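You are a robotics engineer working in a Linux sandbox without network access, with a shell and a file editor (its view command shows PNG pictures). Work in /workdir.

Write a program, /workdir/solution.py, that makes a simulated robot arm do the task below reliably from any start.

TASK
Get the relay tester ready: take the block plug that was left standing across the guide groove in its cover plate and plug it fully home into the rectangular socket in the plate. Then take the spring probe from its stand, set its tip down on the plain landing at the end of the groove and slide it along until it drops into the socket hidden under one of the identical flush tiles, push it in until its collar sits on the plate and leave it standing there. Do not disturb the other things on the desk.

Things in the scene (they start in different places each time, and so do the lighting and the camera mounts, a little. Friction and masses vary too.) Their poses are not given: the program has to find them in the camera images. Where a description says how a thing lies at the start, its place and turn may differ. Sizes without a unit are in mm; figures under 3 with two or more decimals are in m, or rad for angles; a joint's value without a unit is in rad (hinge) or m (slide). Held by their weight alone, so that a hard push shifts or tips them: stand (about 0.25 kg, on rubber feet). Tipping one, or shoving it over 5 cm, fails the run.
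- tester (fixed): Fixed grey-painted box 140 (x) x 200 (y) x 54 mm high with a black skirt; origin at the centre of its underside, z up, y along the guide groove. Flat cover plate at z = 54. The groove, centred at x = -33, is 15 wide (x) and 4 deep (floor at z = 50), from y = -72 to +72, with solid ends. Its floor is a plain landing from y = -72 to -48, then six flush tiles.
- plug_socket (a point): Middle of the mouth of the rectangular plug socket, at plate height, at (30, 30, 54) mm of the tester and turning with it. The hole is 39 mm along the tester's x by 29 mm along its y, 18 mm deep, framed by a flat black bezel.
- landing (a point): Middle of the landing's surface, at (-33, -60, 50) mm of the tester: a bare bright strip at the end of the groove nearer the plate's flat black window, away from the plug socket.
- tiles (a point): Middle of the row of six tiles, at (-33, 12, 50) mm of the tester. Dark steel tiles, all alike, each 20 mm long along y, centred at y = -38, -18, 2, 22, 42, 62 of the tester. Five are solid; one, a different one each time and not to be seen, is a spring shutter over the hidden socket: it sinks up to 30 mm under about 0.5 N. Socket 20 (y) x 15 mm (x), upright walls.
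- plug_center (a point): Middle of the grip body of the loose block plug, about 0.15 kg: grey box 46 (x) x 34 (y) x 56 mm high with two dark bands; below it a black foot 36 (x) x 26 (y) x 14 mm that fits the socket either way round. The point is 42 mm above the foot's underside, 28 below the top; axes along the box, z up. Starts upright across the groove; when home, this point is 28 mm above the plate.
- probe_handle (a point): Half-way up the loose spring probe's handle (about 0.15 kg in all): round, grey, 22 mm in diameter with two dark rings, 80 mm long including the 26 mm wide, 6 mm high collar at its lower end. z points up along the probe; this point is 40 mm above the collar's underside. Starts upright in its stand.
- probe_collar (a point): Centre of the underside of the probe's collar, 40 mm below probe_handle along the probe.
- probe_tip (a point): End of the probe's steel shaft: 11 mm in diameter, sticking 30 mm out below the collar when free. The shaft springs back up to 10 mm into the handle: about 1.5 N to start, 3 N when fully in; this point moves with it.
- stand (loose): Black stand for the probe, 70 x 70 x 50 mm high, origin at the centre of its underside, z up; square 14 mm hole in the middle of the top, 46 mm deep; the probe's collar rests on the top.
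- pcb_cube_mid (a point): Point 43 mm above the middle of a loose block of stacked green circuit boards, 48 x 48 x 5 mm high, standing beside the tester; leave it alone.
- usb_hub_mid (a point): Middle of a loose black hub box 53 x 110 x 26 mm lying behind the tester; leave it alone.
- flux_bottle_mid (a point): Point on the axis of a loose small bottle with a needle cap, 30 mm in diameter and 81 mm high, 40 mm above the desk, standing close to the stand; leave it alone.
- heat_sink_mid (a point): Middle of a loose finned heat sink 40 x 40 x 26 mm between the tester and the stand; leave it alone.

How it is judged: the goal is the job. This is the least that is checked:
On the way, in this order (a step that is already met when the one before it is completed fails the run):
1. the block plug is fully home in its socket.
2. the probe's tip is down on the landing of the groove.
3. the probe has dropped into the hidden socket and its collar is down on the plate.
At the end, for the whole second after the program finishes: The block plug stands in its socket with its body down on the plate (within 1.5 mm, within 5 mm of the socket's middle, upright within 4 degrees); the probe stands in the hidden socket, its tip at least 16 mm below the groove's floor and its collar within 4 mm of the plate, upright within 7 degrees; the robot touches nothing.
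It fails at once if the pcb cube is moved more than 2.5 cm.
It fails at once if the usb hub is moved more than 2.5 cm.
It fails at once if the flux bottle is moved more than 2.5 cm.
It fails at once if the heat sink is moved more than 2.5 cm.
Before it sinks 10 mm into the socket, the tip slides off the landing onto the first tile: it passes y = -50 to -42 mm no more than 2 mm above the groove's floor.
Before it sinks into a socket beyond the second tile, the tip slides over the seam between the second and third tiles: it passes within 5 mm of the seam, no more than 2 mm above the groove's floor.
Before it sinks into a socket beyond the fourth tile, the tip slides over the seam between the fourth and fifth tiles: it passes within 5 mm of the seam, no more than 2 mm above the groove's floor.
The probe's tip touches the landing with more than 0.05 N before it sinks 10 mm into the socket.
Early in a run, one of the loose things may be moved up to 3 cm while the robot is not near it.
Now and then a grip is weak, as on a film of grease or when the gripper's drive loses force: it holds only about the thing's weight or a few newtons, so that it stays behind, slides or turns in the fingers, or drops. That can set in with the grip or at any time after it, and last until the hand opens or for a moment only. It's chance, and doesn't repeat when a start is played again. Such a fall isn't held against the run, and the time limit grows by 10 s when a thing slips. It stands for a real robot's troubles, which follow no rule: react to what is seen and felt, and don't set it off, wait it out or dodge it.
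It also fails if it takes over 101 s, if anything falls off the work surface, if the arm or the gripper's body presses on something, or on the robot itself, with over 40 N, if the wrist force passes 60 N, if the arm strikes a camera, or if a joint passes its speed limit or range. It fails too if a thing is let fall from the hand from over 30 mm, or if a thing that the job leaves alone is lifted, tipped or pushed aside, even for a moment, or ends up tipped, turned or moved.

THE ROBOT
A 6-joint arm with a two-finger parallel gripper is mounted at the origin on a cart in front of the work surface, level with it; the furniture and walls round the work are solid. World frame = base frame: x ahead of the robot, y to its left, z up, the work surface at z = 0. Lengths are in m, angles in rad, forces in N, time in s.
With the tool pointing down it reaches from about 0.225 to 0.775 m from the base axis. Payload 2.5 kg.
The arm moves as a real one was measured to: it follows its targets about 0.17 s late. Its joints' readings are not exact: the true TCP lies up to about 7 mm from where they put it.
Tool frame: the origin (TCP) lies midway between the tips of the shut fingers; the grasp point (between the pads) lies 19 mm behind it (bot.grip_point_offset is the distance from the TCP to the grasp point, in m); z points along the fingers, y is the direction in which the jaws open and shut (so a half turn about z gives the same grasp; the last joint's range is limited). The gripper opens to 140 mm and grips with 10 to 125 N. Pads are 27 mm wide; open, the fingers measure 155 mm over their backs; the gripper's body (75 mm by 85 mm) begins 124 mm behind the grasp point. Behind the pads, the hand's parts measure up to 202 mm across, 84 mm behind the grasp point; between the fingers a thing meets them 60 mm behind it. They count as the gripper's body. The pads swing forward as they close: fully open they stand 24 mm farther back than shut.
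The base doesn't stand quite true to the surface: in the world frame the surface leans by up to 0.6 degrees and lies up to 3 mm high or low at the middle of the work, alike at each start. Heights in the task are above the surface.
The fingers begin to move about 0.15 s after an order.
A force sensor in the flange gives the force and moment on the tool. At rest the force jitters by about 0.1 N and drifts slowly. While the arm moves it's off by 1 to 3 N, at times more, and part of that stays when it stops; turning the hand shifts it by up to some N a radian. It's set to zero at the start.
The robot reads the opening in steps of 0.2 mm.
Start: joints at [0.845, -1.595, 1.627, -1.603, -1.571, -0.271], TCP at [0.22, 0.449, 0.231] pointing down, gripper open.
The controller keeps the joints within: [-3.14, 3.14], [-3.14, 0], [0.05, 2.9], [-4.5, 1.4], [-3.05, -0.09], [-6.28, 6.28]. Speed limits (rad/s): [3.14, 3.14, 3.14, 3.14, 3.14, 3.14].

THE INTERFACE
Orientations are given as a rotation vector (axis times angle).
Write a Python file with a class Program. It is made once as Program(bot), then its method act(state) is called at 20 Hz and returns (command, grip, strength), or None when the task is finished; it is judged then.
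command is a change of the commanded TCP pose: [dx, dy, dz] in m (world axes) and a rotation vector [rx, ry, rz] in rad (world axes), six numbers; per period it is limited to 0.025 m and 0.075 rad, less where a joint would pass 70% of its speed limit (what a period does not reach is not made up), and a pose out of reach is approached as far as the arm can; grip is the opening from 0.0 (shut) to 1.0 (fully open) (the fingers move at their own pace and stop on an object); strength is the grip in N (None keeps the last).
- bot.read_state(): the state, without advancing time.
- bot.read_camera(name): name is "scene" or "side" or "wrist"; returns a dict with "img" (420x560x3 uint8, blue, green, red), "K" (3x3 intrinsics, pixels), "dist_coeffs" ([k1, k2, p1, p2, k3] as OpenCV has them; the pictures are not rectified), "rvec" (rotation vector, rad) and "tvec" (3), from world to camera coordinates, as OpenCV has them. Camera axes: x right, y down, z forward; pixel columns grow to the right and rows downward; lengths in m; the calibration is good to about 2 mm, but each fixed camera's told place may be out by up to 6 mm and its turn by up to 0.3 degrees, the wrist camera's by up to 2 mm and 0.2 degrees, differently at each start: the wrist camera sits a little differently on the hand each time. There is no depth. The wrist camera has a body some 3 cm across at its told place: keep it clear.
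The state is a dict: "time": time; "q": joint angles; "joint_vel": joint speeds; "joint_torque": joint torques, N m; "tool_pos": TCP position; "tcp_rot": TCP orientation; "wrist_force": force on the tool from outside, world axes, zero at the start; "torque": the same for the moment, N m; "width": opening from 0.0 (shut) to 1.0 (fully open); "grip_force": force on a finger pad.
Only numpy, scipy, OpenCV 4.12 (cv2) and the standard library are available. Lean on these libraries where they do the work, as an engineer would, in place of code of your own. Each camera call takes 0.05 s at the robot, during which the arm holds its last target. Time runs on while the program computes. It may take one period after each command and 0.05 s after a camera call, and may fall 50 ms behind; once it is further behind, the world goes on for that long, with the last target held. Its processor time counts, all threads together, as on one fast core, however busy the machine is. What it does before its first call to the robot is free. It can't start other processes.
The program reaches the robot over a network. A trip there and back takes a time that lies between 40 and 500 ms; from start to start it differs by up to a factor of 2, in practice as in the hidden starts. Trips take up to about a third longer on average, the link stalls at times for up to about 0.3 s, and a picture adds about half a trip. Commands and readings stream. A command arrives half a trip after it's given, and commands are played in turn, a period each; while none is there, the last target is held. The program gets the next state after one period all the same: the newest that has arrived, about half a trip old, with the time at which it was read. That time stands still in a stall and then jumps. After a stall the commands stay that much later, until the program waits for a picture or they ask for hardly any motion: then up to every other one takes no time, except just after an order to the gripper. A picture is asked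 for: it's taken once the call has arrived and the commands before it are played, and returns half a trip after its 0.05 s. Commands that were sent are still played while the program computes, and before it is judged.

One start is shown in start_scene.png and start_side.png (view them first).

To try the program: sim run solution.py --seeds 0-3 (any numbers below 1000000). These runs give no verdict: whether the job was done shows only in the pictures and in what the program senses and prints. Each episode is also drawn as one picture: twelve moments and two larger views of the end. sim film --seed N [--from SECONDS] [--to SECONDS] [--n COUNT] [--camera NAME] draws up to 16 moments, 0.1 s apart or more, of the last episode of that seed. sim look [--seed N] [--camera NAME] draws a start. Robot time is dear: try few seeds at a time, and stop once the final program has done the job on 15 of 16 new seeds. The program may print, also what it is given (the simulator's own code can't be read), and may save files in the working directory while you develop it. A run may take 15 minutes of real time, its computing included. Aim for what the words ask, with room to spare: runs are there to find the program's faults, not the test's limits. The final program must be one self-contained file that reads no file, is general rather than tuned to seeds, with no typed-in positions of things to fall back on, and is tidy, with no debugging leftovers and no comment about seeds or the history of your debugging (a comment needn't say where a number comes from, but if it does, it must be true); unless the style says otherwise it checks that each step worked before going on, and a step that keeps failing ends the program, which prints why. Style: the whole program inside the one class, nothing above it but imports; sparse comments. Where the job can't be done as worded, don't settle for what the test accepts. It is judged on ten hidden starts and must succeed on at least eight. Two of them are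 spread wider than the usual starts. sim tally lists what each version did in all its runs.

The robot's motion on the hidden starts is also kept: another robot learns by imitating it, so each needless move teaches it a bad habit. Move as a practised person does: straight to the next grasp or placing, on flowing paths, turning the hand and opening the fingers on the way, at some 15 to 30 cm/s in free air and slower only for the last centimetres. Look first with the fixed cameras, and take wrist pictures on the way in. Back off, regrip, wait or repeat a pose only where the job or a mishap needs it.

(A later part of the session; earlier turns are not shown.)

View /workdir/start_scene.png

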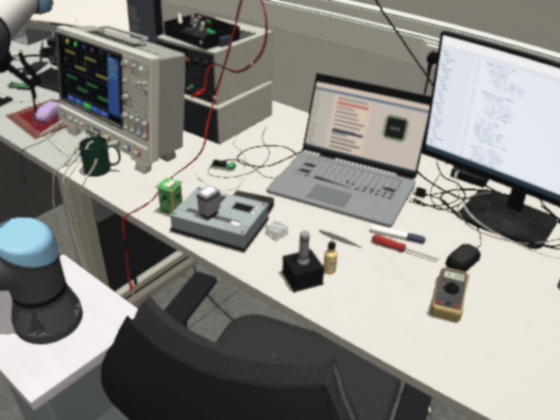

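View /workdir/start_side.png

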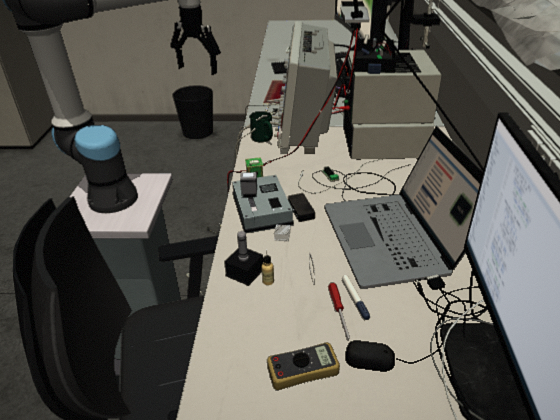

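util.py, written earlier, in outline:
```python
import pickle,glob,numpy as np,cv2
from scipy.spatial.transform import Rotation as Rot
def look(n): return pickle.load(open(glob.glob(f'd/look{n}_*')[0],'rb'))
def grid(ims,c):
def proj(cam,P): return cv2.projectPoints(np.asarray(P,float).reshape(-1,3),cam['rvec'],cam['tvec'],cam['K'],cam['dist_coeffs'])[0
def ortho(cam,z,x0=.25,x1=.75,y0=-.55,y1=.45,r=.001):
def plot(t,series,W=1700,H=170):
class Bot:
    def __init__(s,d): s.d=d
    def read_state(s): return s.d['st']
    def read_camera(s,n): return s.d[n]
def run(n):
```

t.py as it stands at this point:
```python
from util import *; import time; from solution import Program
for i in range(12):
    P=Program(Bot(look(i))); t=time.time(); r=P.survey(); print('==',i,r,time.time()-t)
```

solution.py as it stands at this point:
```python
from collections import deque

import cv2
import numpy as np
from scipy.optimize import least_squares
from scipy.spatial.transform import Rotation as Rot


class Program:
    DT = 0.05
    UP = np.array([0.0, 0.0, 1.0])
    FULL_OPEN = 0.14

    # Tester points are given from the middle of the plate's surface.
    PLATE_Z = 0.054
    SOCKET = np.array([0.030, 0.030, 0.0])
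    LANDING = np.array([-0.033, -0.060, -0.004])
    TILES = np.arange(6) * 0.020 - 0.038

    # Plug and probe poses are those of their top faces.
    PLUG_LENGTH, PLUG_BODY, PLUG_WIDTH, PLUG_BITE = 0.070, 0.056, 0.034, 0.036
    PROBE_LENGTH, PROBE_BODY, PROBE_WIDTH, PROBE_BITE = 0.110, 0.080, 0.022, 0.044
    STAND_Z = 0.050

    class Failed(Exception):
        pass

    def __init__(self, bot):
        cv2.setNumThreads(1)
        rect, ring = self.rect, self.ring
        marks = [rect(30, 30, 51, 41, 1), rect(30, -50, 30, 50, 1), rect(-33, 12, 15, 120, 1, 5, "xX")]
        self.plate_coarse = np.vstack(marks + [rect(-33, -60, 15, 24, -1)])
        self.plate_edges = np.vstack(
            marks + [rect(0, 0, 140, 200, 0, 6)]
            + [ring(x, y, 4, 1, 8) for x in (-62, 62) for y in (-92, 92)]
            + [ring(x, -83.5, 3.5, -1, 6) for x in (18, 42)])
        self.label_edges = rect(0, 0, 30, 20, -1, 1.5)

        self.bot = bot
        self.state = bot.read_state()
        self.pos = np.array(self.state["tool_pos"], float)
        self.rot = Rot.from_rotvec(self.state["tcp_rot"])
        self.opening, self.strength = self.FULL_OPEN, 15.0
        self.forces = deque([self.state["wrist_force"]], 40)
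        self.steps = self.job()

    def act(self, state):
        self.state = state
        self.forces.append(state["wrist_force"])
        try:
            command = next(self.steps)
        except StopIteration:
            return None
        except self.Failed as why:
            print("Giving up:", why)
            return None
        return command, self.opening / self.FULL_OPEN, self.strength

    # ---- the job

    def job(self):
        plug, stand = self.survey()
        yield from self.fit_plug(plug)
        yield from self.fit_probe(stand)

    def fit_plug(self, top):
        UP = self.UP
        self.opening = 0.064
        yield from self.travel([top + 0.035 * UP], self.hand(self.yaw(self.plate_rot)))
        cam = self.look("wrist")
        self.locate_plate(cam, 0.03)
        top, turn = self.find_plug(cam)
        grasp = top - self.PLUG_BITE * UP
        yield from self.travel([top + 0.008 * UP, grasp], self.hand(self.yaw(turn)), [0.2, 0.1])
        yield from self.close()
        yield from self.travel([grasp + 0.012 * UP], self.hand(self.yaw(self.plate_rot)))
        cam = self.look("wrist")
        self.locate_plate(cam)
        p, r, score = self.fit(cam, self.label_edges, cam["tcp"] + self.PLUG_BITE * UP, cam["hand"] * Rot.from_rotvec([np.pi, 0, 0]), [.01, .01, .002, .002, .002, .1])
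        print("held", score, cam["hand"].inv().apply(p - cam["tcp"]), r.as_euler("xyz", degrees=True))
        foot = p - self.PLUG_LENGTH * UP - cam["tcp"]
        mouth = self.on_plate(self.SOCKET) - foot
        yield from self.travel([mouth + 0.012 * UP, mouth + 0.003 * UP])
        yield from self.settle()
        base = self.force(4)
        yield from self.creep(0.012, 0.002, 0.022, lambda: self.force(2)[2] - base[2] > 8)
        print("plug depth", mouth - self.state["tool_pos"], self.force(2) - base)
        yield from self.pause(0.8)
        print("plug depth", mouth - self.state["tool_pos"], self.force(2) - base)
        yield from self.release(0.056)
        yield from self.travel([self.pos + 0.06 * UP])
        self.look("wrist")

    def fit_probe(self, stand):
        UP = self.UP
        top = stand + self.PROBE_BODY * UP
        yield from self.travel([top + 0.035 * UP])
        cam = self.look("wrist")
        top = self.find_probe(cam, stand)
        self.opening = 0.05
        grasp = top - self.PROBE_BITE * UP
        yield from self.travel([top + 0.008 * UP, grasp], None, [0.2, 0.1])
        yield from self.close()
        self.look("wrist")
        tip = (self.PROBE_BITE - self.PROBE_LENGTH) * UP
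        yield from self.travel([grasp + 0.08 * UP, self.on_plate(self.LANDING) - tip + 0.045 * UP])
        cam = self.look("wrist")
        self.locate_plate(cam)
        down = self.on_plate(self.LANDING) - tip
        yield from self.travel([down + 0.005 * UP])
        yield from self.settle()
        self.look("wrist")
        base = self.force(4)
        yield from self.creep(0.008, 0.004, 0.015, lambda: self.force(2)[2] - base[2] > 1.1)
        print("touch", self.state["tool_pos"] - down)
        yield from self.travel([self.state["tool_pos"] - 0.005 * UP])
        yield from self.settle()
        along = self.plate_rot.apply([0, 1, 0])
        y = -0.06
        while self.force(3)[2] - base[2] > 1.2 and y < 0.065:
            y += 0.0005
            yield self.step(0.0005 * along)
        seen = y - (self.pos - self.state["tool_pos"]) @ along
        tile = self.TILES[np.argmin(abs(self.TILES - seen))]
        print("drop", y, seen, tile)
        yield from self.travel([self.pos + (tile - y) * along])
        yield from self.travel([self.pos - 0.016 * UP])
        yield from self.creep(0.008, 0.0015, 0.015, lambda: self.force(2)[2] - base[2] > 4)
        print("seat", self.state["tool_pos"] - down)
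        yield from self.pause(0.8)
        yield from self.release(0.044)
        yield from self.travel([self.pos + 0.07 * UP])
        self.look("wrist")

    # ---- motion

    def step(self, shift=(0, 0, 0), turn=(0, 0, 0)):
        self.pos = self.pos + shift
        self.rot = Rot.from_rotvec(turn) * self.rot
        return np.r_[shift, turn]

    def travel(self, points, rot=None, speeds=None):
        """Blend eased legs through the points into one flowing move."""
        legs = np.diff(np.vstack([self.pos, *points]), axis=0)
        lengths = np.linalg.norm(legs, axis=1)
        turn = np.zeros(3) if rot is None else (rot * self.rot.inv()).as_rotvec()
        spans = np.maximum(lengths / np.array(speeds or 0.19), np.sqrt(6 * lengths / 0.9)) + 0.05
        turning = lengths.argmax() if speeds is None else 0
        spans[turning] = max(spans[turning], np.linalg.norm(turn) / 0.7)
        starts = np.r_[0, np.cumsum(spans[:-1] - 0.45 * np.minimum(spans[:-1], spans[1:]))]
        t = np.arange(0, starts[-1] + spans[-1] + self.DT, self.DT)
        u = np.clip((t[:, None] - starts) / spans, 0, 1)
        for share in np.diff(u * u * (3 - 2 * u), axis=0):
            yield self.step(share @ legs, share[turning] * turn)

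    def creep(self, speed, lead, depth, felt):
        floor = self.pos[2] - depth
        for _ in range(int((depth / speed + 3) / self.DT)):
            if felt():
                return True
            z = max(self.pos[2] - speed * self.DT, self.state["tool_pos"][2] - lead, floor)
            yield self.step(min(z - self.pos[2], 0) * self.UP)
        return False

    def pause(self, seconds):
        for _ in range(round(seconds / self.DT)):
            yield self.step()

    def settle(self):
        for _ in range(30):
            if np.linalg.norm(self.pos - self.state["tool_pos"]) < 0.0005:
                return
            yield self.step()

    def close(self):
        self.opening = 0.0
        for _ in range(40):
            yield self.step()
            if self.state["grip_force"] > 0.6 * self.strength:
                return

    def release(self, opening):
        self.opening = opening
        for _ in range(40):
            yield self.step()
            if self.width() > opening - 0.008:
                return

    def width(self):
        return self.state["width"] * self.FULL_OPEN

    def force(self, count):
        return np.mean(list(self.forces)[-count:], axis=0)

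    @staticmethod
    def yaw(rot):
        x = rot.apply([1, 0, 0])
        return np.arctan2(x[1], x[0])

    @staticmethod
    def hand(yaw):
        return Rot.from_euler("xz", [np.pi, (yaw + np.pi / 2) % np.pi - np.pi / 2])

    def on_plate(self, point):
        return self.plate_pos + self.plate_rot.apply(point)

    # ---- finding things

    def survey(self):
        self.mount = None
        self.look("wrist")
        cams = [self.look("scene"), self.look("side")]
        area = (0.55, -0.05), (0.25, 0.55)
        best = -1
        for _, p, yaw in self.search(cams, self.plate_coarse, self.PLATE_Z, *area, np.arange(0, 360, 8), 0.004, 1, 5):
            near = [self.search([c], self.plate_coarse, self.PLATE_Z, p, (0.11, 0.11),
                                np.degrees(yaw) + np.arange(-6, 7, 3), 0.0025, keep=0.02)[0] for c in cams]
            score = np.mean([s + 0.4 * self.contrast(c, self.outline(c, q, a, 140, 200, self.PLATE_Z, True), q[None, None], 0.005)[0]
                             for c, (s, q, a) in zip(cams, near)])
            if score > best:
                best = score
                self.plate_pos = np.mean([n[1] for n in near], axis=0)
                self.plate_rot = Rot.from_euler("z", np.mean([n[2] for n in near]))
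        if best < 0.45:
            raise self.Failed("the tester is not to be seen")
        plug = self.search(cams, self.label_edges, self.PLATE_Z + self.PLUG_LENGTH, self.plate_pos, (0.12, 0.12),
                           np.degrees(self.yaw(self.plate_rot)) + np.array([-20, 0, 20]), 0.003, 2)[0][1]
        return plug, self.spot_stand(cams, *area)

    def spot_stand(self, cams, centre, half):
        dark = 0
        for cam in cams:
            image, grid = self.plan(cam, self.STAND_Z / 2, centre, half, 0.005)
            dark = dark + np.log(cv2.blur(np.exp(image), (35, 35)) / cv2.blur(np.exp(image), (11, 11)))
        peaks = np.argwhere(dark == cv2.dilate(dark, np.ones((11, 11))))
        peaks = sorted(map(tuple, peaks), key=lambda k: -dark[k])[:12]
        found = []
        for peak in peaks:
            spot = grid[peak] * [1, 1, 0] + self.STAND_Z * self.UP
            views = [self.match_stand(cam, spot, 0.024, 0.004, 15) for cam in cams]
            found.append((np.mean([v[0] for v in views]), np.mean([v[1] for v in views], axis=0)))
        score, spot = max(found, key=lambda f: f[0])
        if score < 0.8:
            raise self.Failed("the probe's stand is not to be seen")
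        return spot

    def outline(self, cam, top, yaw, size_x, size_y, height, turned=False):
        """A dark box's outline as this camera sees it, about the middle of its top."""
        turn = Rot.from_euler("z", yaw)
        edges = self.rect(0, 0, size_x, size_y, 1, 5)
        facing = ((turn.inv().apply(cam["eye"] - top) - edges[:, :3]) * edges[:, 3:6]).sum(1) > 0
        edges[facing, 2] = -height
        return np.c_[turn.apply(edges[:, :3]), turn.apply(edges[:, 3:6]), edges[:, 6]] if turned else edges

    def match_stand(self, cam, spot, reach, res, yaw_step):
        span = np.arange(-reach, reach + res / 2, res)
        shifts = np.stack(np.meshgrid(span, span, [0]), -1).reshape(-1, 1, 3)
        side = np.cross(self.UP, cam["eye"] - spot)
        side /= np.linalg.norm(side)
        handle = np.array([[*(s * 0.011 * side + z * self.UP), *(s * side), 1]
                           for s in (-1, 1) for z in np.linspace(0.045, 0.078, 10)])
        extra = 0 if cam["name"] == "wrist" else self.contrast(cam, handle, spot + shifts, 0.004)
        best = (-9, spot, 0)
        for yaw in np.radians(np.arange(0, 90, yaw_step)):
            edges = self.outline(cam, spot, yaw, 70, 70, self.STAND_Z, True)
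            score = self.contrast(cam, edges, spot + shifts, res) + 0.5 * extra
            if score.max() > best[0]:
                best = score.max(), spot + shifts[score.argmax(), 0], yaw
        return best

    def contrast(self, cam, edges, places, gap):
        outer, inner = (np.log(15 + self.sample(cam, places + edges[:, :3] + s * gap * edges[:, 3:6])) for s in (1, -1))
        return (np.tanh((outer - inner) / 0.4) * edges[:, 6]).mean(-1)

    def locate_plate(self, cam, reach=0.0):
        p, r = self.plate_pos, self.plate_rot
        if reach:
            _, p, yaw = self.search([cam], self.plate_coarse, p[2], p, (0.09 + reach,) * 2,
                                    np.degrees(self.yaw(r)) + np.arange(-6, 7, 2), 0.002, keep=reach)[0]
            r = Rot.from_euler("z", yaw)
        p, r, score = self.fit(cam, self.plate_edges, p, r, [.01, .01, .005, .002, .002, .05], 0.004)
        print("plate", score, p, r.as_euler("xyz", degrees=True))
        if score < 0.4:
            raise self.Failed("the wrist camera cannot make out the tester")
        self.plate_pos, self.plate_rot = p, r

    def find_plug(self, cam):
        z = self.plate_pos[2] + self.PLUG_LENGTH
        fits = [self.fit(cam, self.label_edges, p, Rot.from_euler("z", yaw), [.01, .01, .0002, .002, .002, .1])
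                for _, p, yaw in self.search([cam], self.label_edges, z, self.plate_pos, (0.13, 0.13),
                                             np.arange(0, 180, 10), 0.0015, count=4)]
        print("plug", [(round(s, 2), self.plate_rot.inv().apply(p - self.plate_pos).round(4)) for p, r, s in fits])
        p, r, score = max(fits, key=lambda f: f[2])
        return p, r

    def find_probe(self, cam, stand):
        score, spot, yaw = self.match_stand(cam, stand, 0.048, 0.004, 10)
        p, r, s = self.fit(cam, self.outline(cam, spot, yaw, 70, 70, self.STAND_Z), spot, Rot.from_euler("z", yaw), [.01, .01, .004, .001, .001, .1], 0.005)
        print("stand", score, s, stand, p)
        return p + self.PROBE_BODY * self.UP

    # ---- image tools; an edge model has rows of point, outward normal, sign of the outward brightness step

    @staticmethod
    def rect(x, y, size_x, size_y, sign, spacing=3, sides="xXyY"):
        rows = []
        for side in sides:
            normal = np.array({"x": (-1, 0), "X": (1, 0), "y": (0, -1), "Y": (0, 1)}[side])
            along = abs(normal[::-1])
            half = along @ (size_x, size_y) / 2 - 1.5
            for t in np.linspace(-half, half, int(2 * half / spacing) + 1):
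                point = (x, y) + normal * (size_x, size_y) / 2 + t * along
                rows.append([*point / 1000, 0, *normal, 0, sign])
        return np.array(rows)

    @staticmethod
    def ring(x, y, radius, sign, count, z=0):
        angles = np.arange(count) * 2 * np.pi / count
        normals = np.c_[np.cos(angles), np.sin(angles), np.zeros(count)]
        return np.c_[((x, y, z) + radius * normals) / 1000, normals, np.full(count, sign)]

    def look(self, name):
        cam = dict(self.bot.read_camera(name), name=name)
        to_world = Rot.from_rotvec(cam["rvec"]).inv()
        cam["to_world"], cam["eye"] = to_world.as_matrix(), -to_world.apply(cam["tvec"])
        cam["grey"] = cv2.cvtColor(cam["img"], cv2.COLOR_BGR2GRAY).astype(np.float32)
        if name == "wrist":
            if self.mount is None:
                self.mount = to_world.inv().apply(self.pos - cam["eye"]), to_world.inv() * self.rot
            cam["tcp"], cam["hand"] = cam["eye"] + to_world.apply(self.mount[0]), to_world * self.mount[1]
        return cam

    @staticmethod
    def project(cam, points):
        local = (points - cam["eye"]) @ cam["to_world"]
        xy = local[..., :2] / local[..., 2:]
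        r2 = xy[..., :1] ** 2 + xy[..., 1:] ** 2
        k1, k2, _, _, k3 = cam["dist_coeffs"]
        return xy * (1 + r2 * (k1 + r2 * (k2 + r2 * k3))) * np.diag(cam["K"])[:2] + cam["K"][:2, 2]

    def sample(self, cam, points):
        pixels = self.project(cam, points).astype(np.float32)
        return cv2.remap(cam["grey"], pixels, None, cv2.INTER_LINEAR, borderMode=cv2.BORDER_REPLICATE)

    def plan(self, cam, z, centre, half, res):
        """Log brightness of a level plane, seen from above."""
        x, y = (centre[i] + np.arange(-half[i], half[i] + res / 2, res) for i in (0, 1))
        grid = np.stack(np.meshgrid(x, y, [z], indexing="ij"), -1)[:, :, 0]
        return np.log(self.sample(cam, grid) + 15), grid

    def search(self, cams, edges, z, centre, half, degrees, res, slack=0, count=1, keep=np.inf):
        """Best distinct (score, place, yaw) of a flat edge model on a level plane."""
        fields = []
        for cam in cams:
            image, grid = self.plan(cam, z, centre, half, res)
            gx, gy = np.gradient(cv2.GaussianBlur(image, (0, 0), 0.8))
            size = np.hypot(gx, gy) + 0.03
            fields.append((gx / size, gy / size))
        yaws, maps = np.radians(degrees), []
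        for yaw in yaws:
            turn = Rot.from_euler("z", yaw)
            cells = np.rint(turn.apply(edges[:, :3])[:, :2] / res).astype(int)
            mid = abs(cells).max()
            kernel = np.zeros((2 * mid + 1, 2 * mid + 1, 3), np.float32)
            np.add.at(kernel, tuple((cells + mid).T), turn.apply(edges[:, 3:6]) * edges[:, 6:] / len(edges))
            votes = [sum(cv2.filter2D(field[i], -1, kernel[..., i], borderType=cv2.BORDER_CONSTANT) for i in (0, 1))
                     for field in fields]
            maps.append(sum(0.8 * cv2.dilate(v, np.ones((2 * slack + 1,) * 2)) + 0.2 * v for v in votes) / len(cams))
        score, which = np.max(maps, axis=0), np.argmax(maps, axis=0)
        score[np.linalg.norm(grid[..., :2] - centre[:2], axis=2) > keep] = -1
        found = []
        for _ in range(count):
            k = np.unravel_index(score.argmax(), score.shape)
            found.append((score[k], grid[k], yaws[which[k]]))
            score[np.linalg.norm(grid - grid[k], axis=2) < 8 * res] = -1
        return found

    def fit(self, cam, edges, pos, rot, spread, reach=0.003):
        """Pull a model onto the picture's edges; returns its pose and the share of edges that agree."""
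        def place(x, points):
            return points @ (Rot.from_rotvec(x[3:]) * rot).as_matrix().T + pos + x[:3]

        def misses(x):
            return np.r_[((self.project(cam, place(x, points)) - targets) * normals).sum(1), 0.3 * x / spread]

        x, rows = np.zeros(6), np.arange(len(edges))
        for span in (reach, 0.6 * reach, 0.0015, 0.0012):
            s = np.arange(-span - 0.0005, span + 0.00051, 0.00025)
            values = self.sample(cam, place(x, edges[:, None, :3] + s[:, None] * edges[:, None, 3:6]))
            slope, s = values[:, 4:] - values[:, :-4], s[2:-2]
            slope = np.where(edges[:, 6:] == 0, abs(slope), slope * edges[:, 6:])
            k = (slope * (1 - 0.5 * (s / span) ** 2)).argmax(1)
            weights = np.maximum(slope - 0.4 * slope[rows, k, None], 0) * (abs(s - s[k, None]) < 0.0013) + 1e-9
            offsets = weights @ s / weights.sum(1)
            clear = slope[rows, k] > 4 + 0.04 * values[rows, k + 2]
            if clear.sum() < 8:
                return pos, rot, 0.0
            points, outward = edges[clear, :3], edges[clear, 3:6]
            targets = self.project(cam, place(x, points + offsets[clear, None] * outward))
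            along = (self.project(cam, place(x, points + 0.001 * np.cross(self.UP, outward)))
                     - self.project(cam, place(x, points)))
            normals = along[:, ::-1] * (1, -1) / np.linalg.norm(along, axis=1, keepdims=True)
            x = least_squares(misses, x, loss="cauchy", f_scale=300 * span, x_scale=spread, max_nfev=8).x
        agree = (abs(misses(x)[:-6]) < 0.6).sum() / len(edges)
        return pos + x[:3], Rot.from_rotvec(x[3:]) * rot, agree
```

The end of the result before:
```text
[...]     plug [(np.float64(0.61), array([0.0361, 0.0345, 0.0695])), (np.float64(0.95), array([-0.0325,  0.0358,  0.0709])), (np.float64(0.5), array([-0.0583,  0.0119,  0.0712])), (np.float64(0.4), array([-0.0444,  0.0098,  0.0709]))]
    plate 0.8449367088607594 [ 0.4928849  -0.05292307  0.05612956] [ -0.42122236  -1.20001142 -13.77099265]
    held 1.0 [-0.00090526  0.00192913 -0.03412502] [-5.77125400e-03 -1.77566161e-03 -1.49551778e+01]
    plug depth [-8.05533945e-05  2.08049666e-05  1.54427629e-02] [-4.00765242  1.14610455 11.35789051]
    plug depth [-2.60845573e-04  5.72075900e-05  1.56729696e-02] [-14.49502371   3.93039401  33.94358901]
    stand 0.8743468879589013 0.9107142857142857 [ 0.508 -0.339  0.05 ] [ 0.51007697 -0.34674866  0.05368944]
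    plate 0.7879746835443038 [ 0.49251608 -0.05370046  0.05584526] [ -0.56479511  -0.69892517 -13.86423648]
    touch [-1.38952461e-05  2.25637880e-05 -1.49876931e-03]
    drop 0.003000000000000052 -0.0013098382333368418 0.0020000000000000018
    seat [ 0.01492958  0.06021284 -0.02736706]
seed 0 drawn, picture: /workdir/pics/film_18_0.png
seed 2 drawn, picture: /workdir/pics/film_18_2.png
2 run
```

```bash
cd /workdir; cat > t.py <<'E'
from util import *
cv2.imwrite('a.png',np.vstack([trace(1393,6),trace(1394,6)]))
ims=[]
for n in (1393,1394):
    L,P=run(n); ims+=[cv2.resize(p['img'][90:330,160:400],None,fx=2,fy=2,interpolation=cv2.INTER_CUBIC) for p in P[3:]]
cv2.imwrite('b.png',grid(ims,4))
E
python3 t.py
```

View /workdir/a.png

View /workdir/b.png

View /workdir/pics/film_18_2.png

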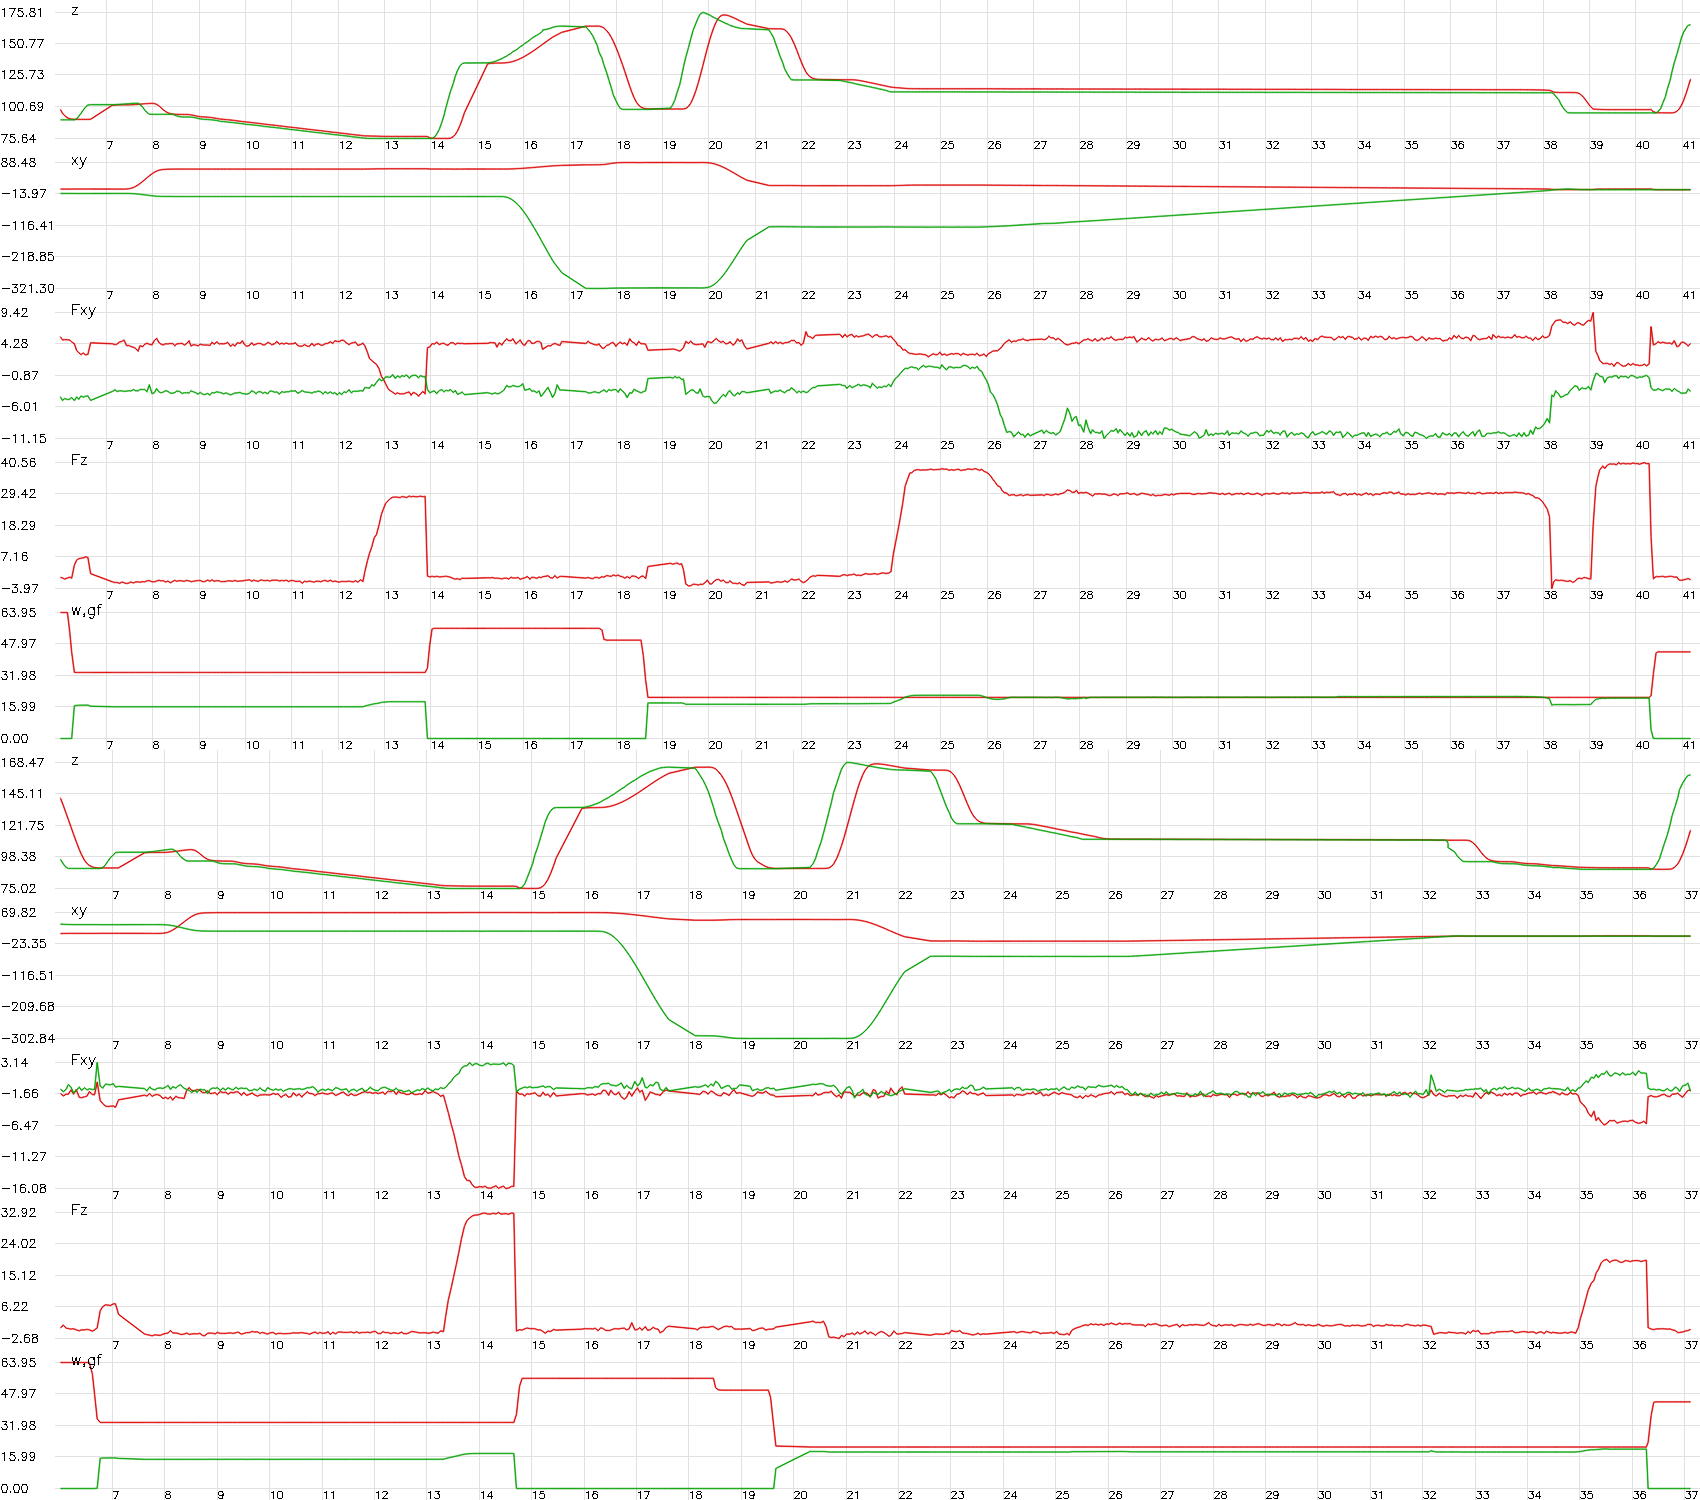

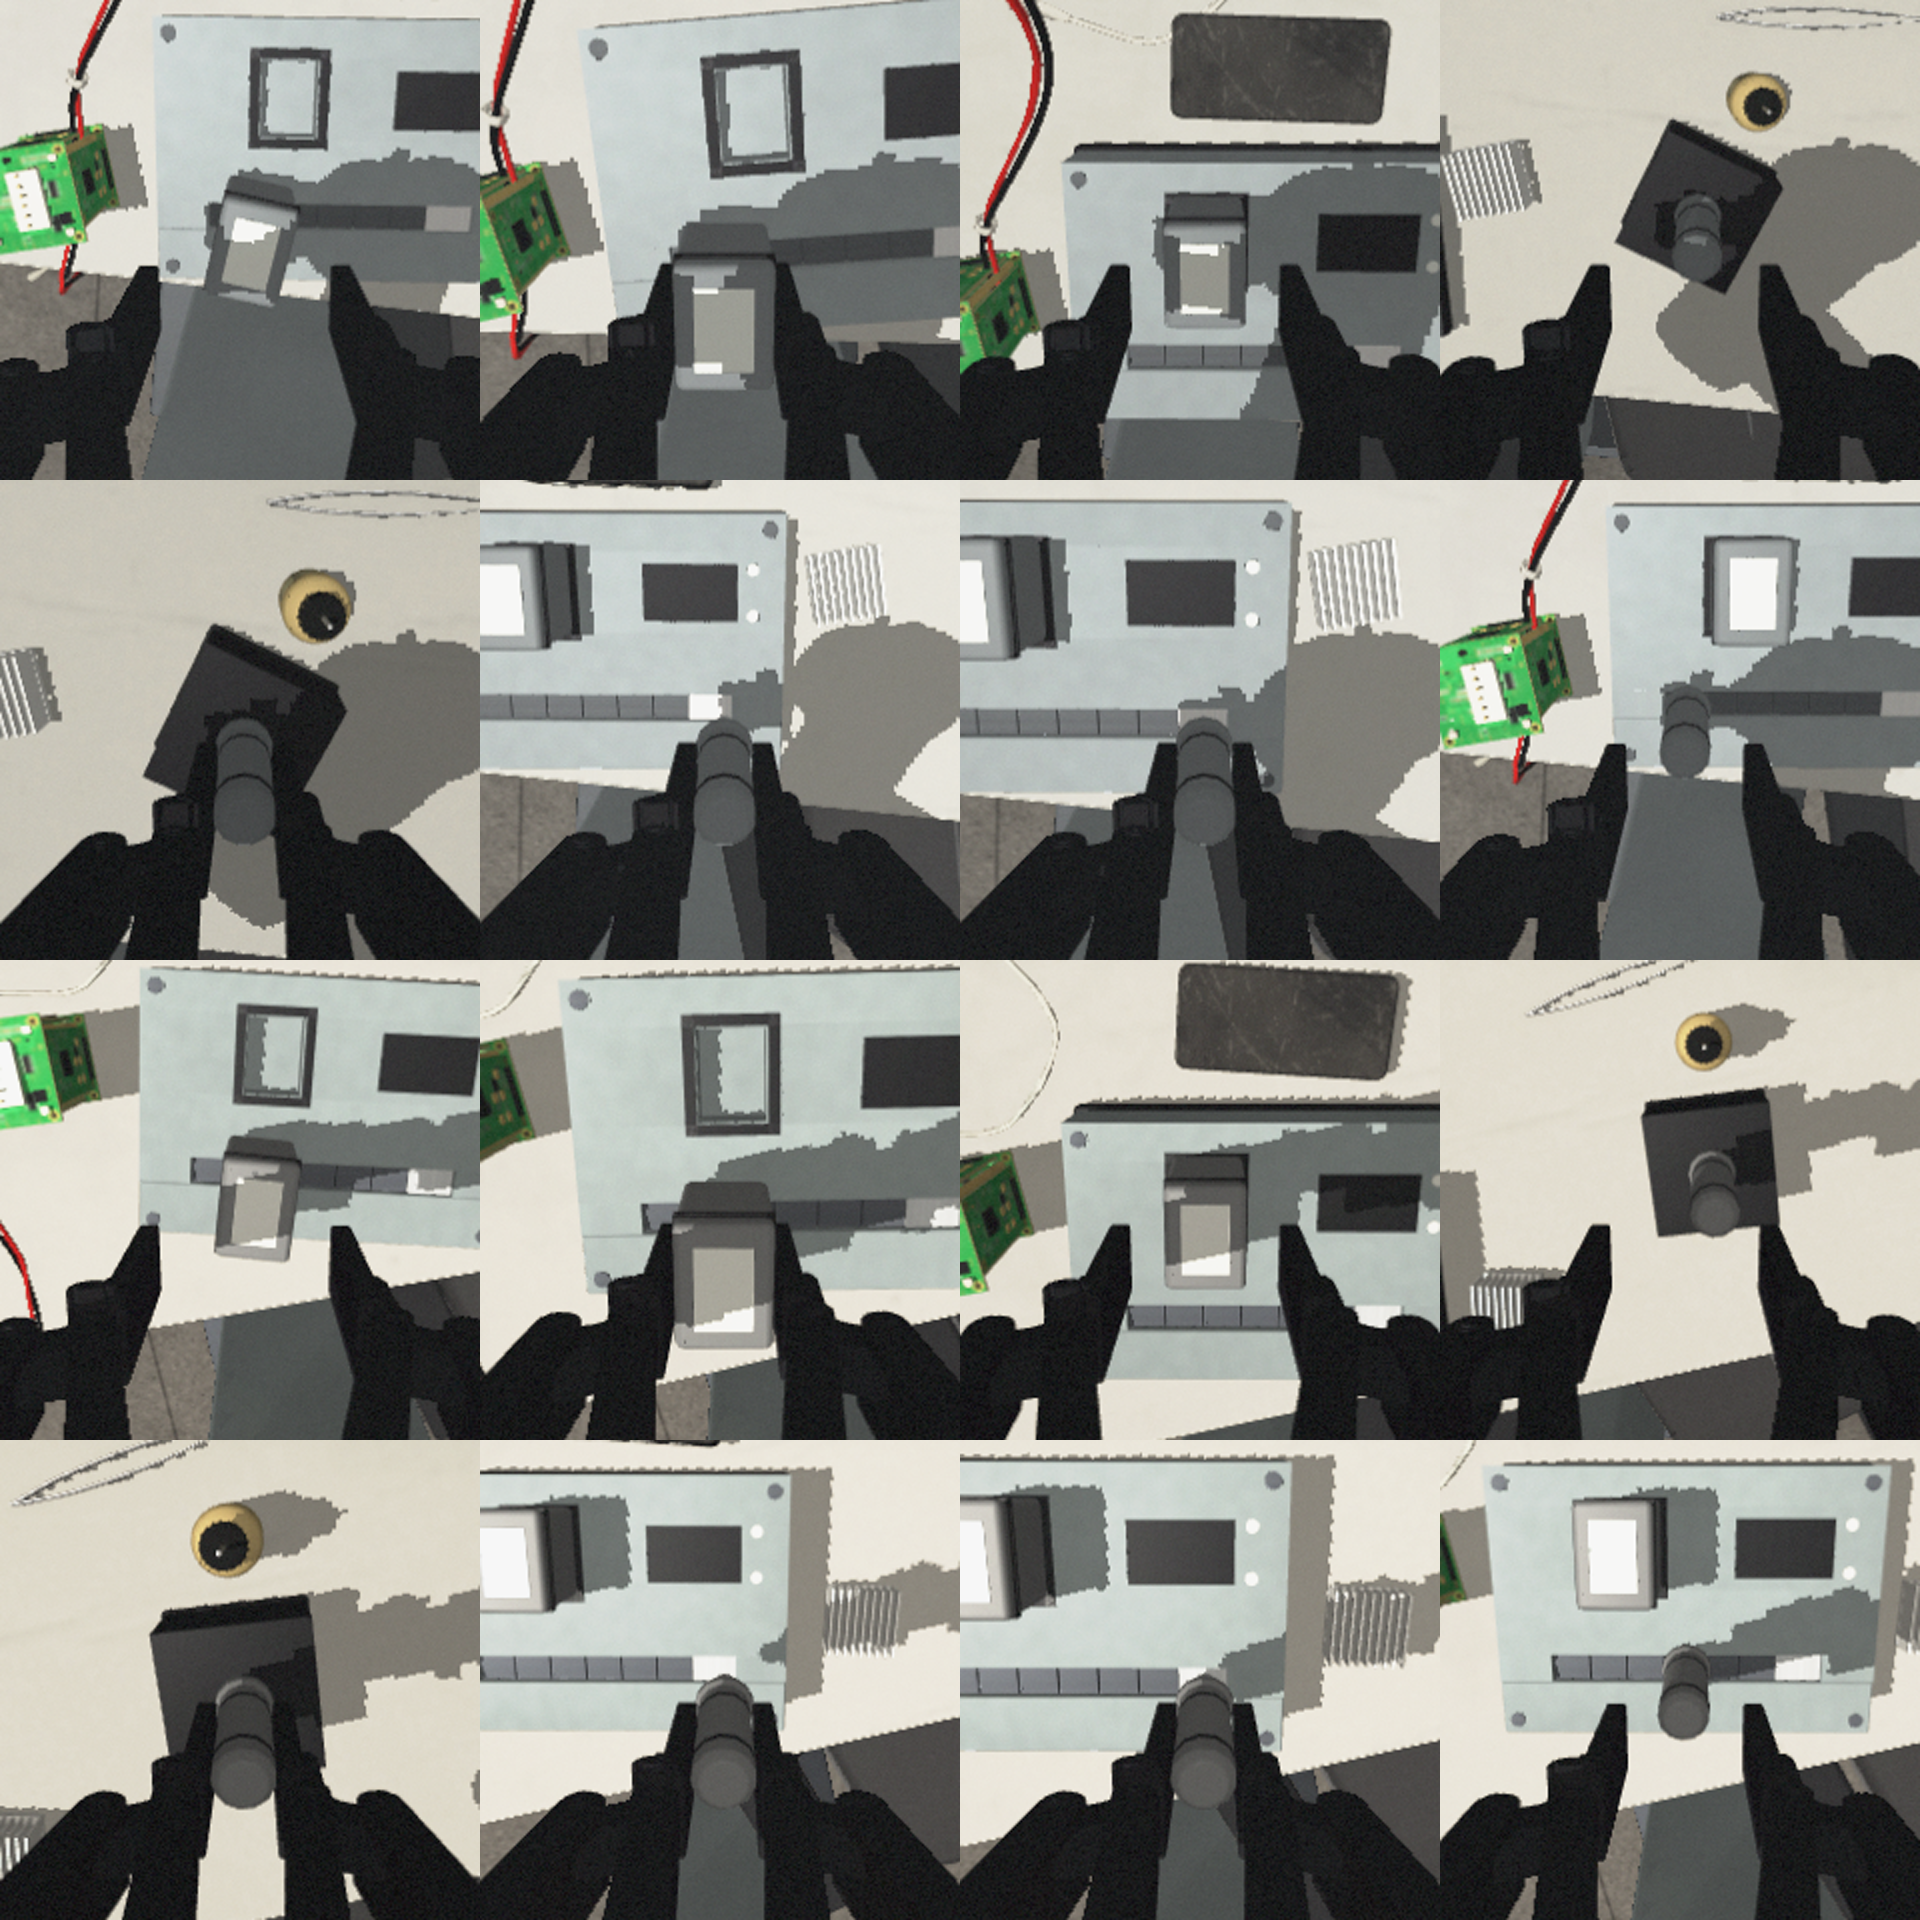

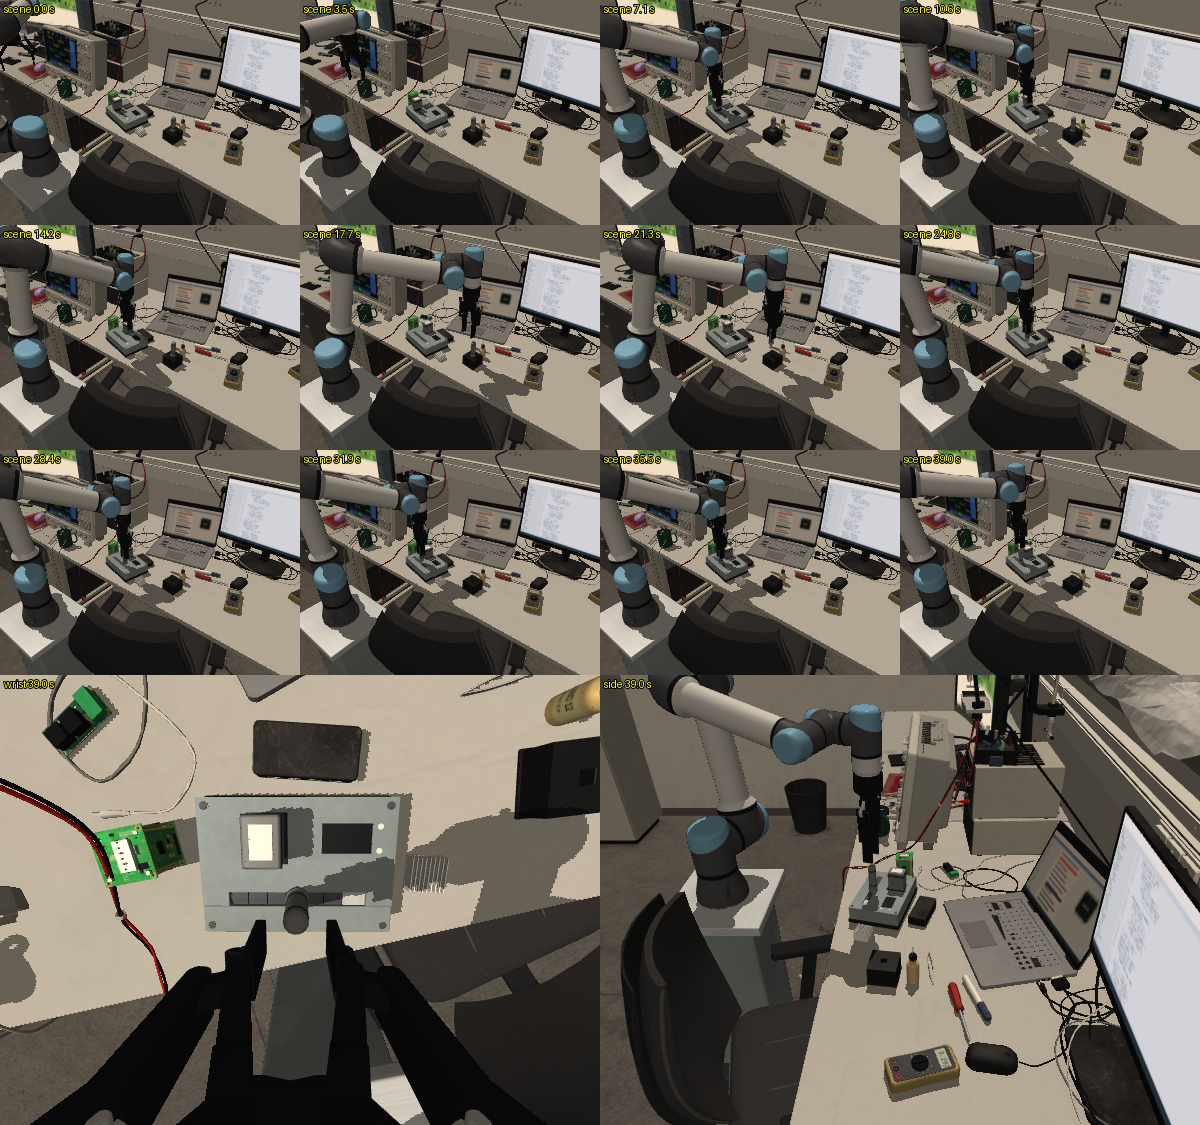

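```bash
cd /workdir; python3 - <<'E'
s=open('dev.py').read()
s=s.replace("self.FULL_OPEN, 15.0","self.FULL_OPEN, 10.0")
s=s.replace("        yield from self.pause(0.8)\n","        yield from self.pause(0.8)\n        for _ in range(16): yield self.step(-0.0005*UP)\n        yield from self.pause(0.8)\n        self.look('wrist')\n")
s=s.replace("[.01, .01, .004, .001, .001, .1], 0.005","[.01, .01, .0005, .001, .001, .1], 0.005").replace("top = stand + self.PROBE_BODY * UP","stand[2]=self.plate_pos[2]-.002; top = stand + self.PROBE_BODY * UP")
open('fuse.py','w').write(s)
E
sim run fuse.py --seeds 3,5 | tee o.txt
cat > t.py <<'E'
from util import *; import re
ids=re.findall(r'LOG (\d+)',open('o.txt').read())
cv2.imwrite('a.png',np.vstack([trace(n,6) for n in ids]))
E
python3 t.py
```

View /workdir/a.png

```text
seed 3: ran (38.42 s, 0.75 s of it while the program computed)
  peaks (forces smoothed over 0.04 s; joint_speed as a share of its limit): {'wrist_N': 43.89, 'joint_speed': 0.24}
  printed:
    LOG 1482
    plate 0.7753164556962026 [ 0.46605919 -0.03762453  0.05633661] [-0.80517137 -0.97067738  3.17006591]
    plug [(np.float64(0.98), array([0.0355, 0.0153, 0.0635])), (np.float64(1.0), array([-0.032 , -0.0255,  0.0702])), (np.float64(0.35), array([-0.0403, -0.0593,  0.0699])), (np.float64(0.47), array([-0.053 ,  0.0403,  0.0715]))]
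    plate 0.7341772151898734 [ 0.46590082 -0.03745513  0.05629591] [-0.63485504 -1.03064658  3.14532525]
    held 1.0 [-0.00036066  0.00149143 -0.03538559] [0.0083403  0.00420672 1.76519725]
    plug depth [-1.55825604e-04  3.47118227e-05  1.41192628e-02] [-2.41547536  1.12398178  9.03434904]
    plug depth [-2.41543138e-03  5.33330639e-05  2.10383377e-02] [-4.85785434  6.17115652 45.19230826]
    stand 0.890683018735477 1.0 [ 0.429      -0.362       0.05429591] [ 0.43671272 -0.36122679  0.06298178]
    plate 0.7721518987341772 [ 0.46577458 -0.03786113  0.05613893] [-0.70496466 -0.96362608  3.05226945]
    touch [ 1.56246845e-04  7.02492702e-05 -2.55175349e-04]
    drop -0.034499999999999975 -0.03878489762712133 -0.038
    seat [-0.00026284  0.02192379 -0.01891931]
seed 5: ran (33.34 s, 0.76 s of it while the program computed)
  peaks (forces smoothed over 0.04 s; joint_speed as a share of its limit): {'wrist_N': 33.52, 'joint_speed': 0.21}
  printed:
    LOG 1481
    plate 0.8069620253164557 [0.52936526 0.05551336 0.05609863] [-0.12522577 -1.04577717  6.72878222]
    plug [(np.float64(1.0), array([-0.0331,  0.0494,  0.0706])), (np.float64(0.85), array([-0.0849,  0.0768,  0.0605])), (np.float64(0.48), array([0.0341, 0.0361, 0.0694])), (np.float64(0.47), array([-0.0328,  0.0167,  0.0707]))]
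    plate 0.7753164556962026 [0.52906185 0.05563342 0.0554117 ] [-0.25200558 -1.16800186  6.82643921]
    held 0.6774193548387096 [-0.00521346  0.00213518 -0.02634319] [3.12627299e-03 1.25035305e-02 1.10024103e+01]
    plug depth [-6.60271918e-04  2.73796252e-05 -3.38465966e-03] [-1.93627869  0.31976377  9.82134147]
    plug depth [-1.24407359e-03 -4.47209322e-05  4.28435970e-03] [-3.58686141  0.8533318  21.38659982]
    stand 0.8879434773698449 1.0 [ 0.5       -0.338      0.0534117] [ 0.51197076 -0.34007989  0.06220438]
    plate 0.819620253164557 [0.52891864 0.05455905 0.05478952] [-0.80195776 -1.02824674  6.76320487]
    touch [ 1.50755142e-04  9.43957147e-05 -1.42684372e-03]
    drop -0.035499999999999976 -0.03887189005618158 -0.038
    seat [-0.0021035   0.02195519 -0.02035876]
seed 3 drawn, picture: /workdir/pics/film_20_3.png
seed 5 drawn, picture: /workdir/pics/film_20_5.png
2 run
```

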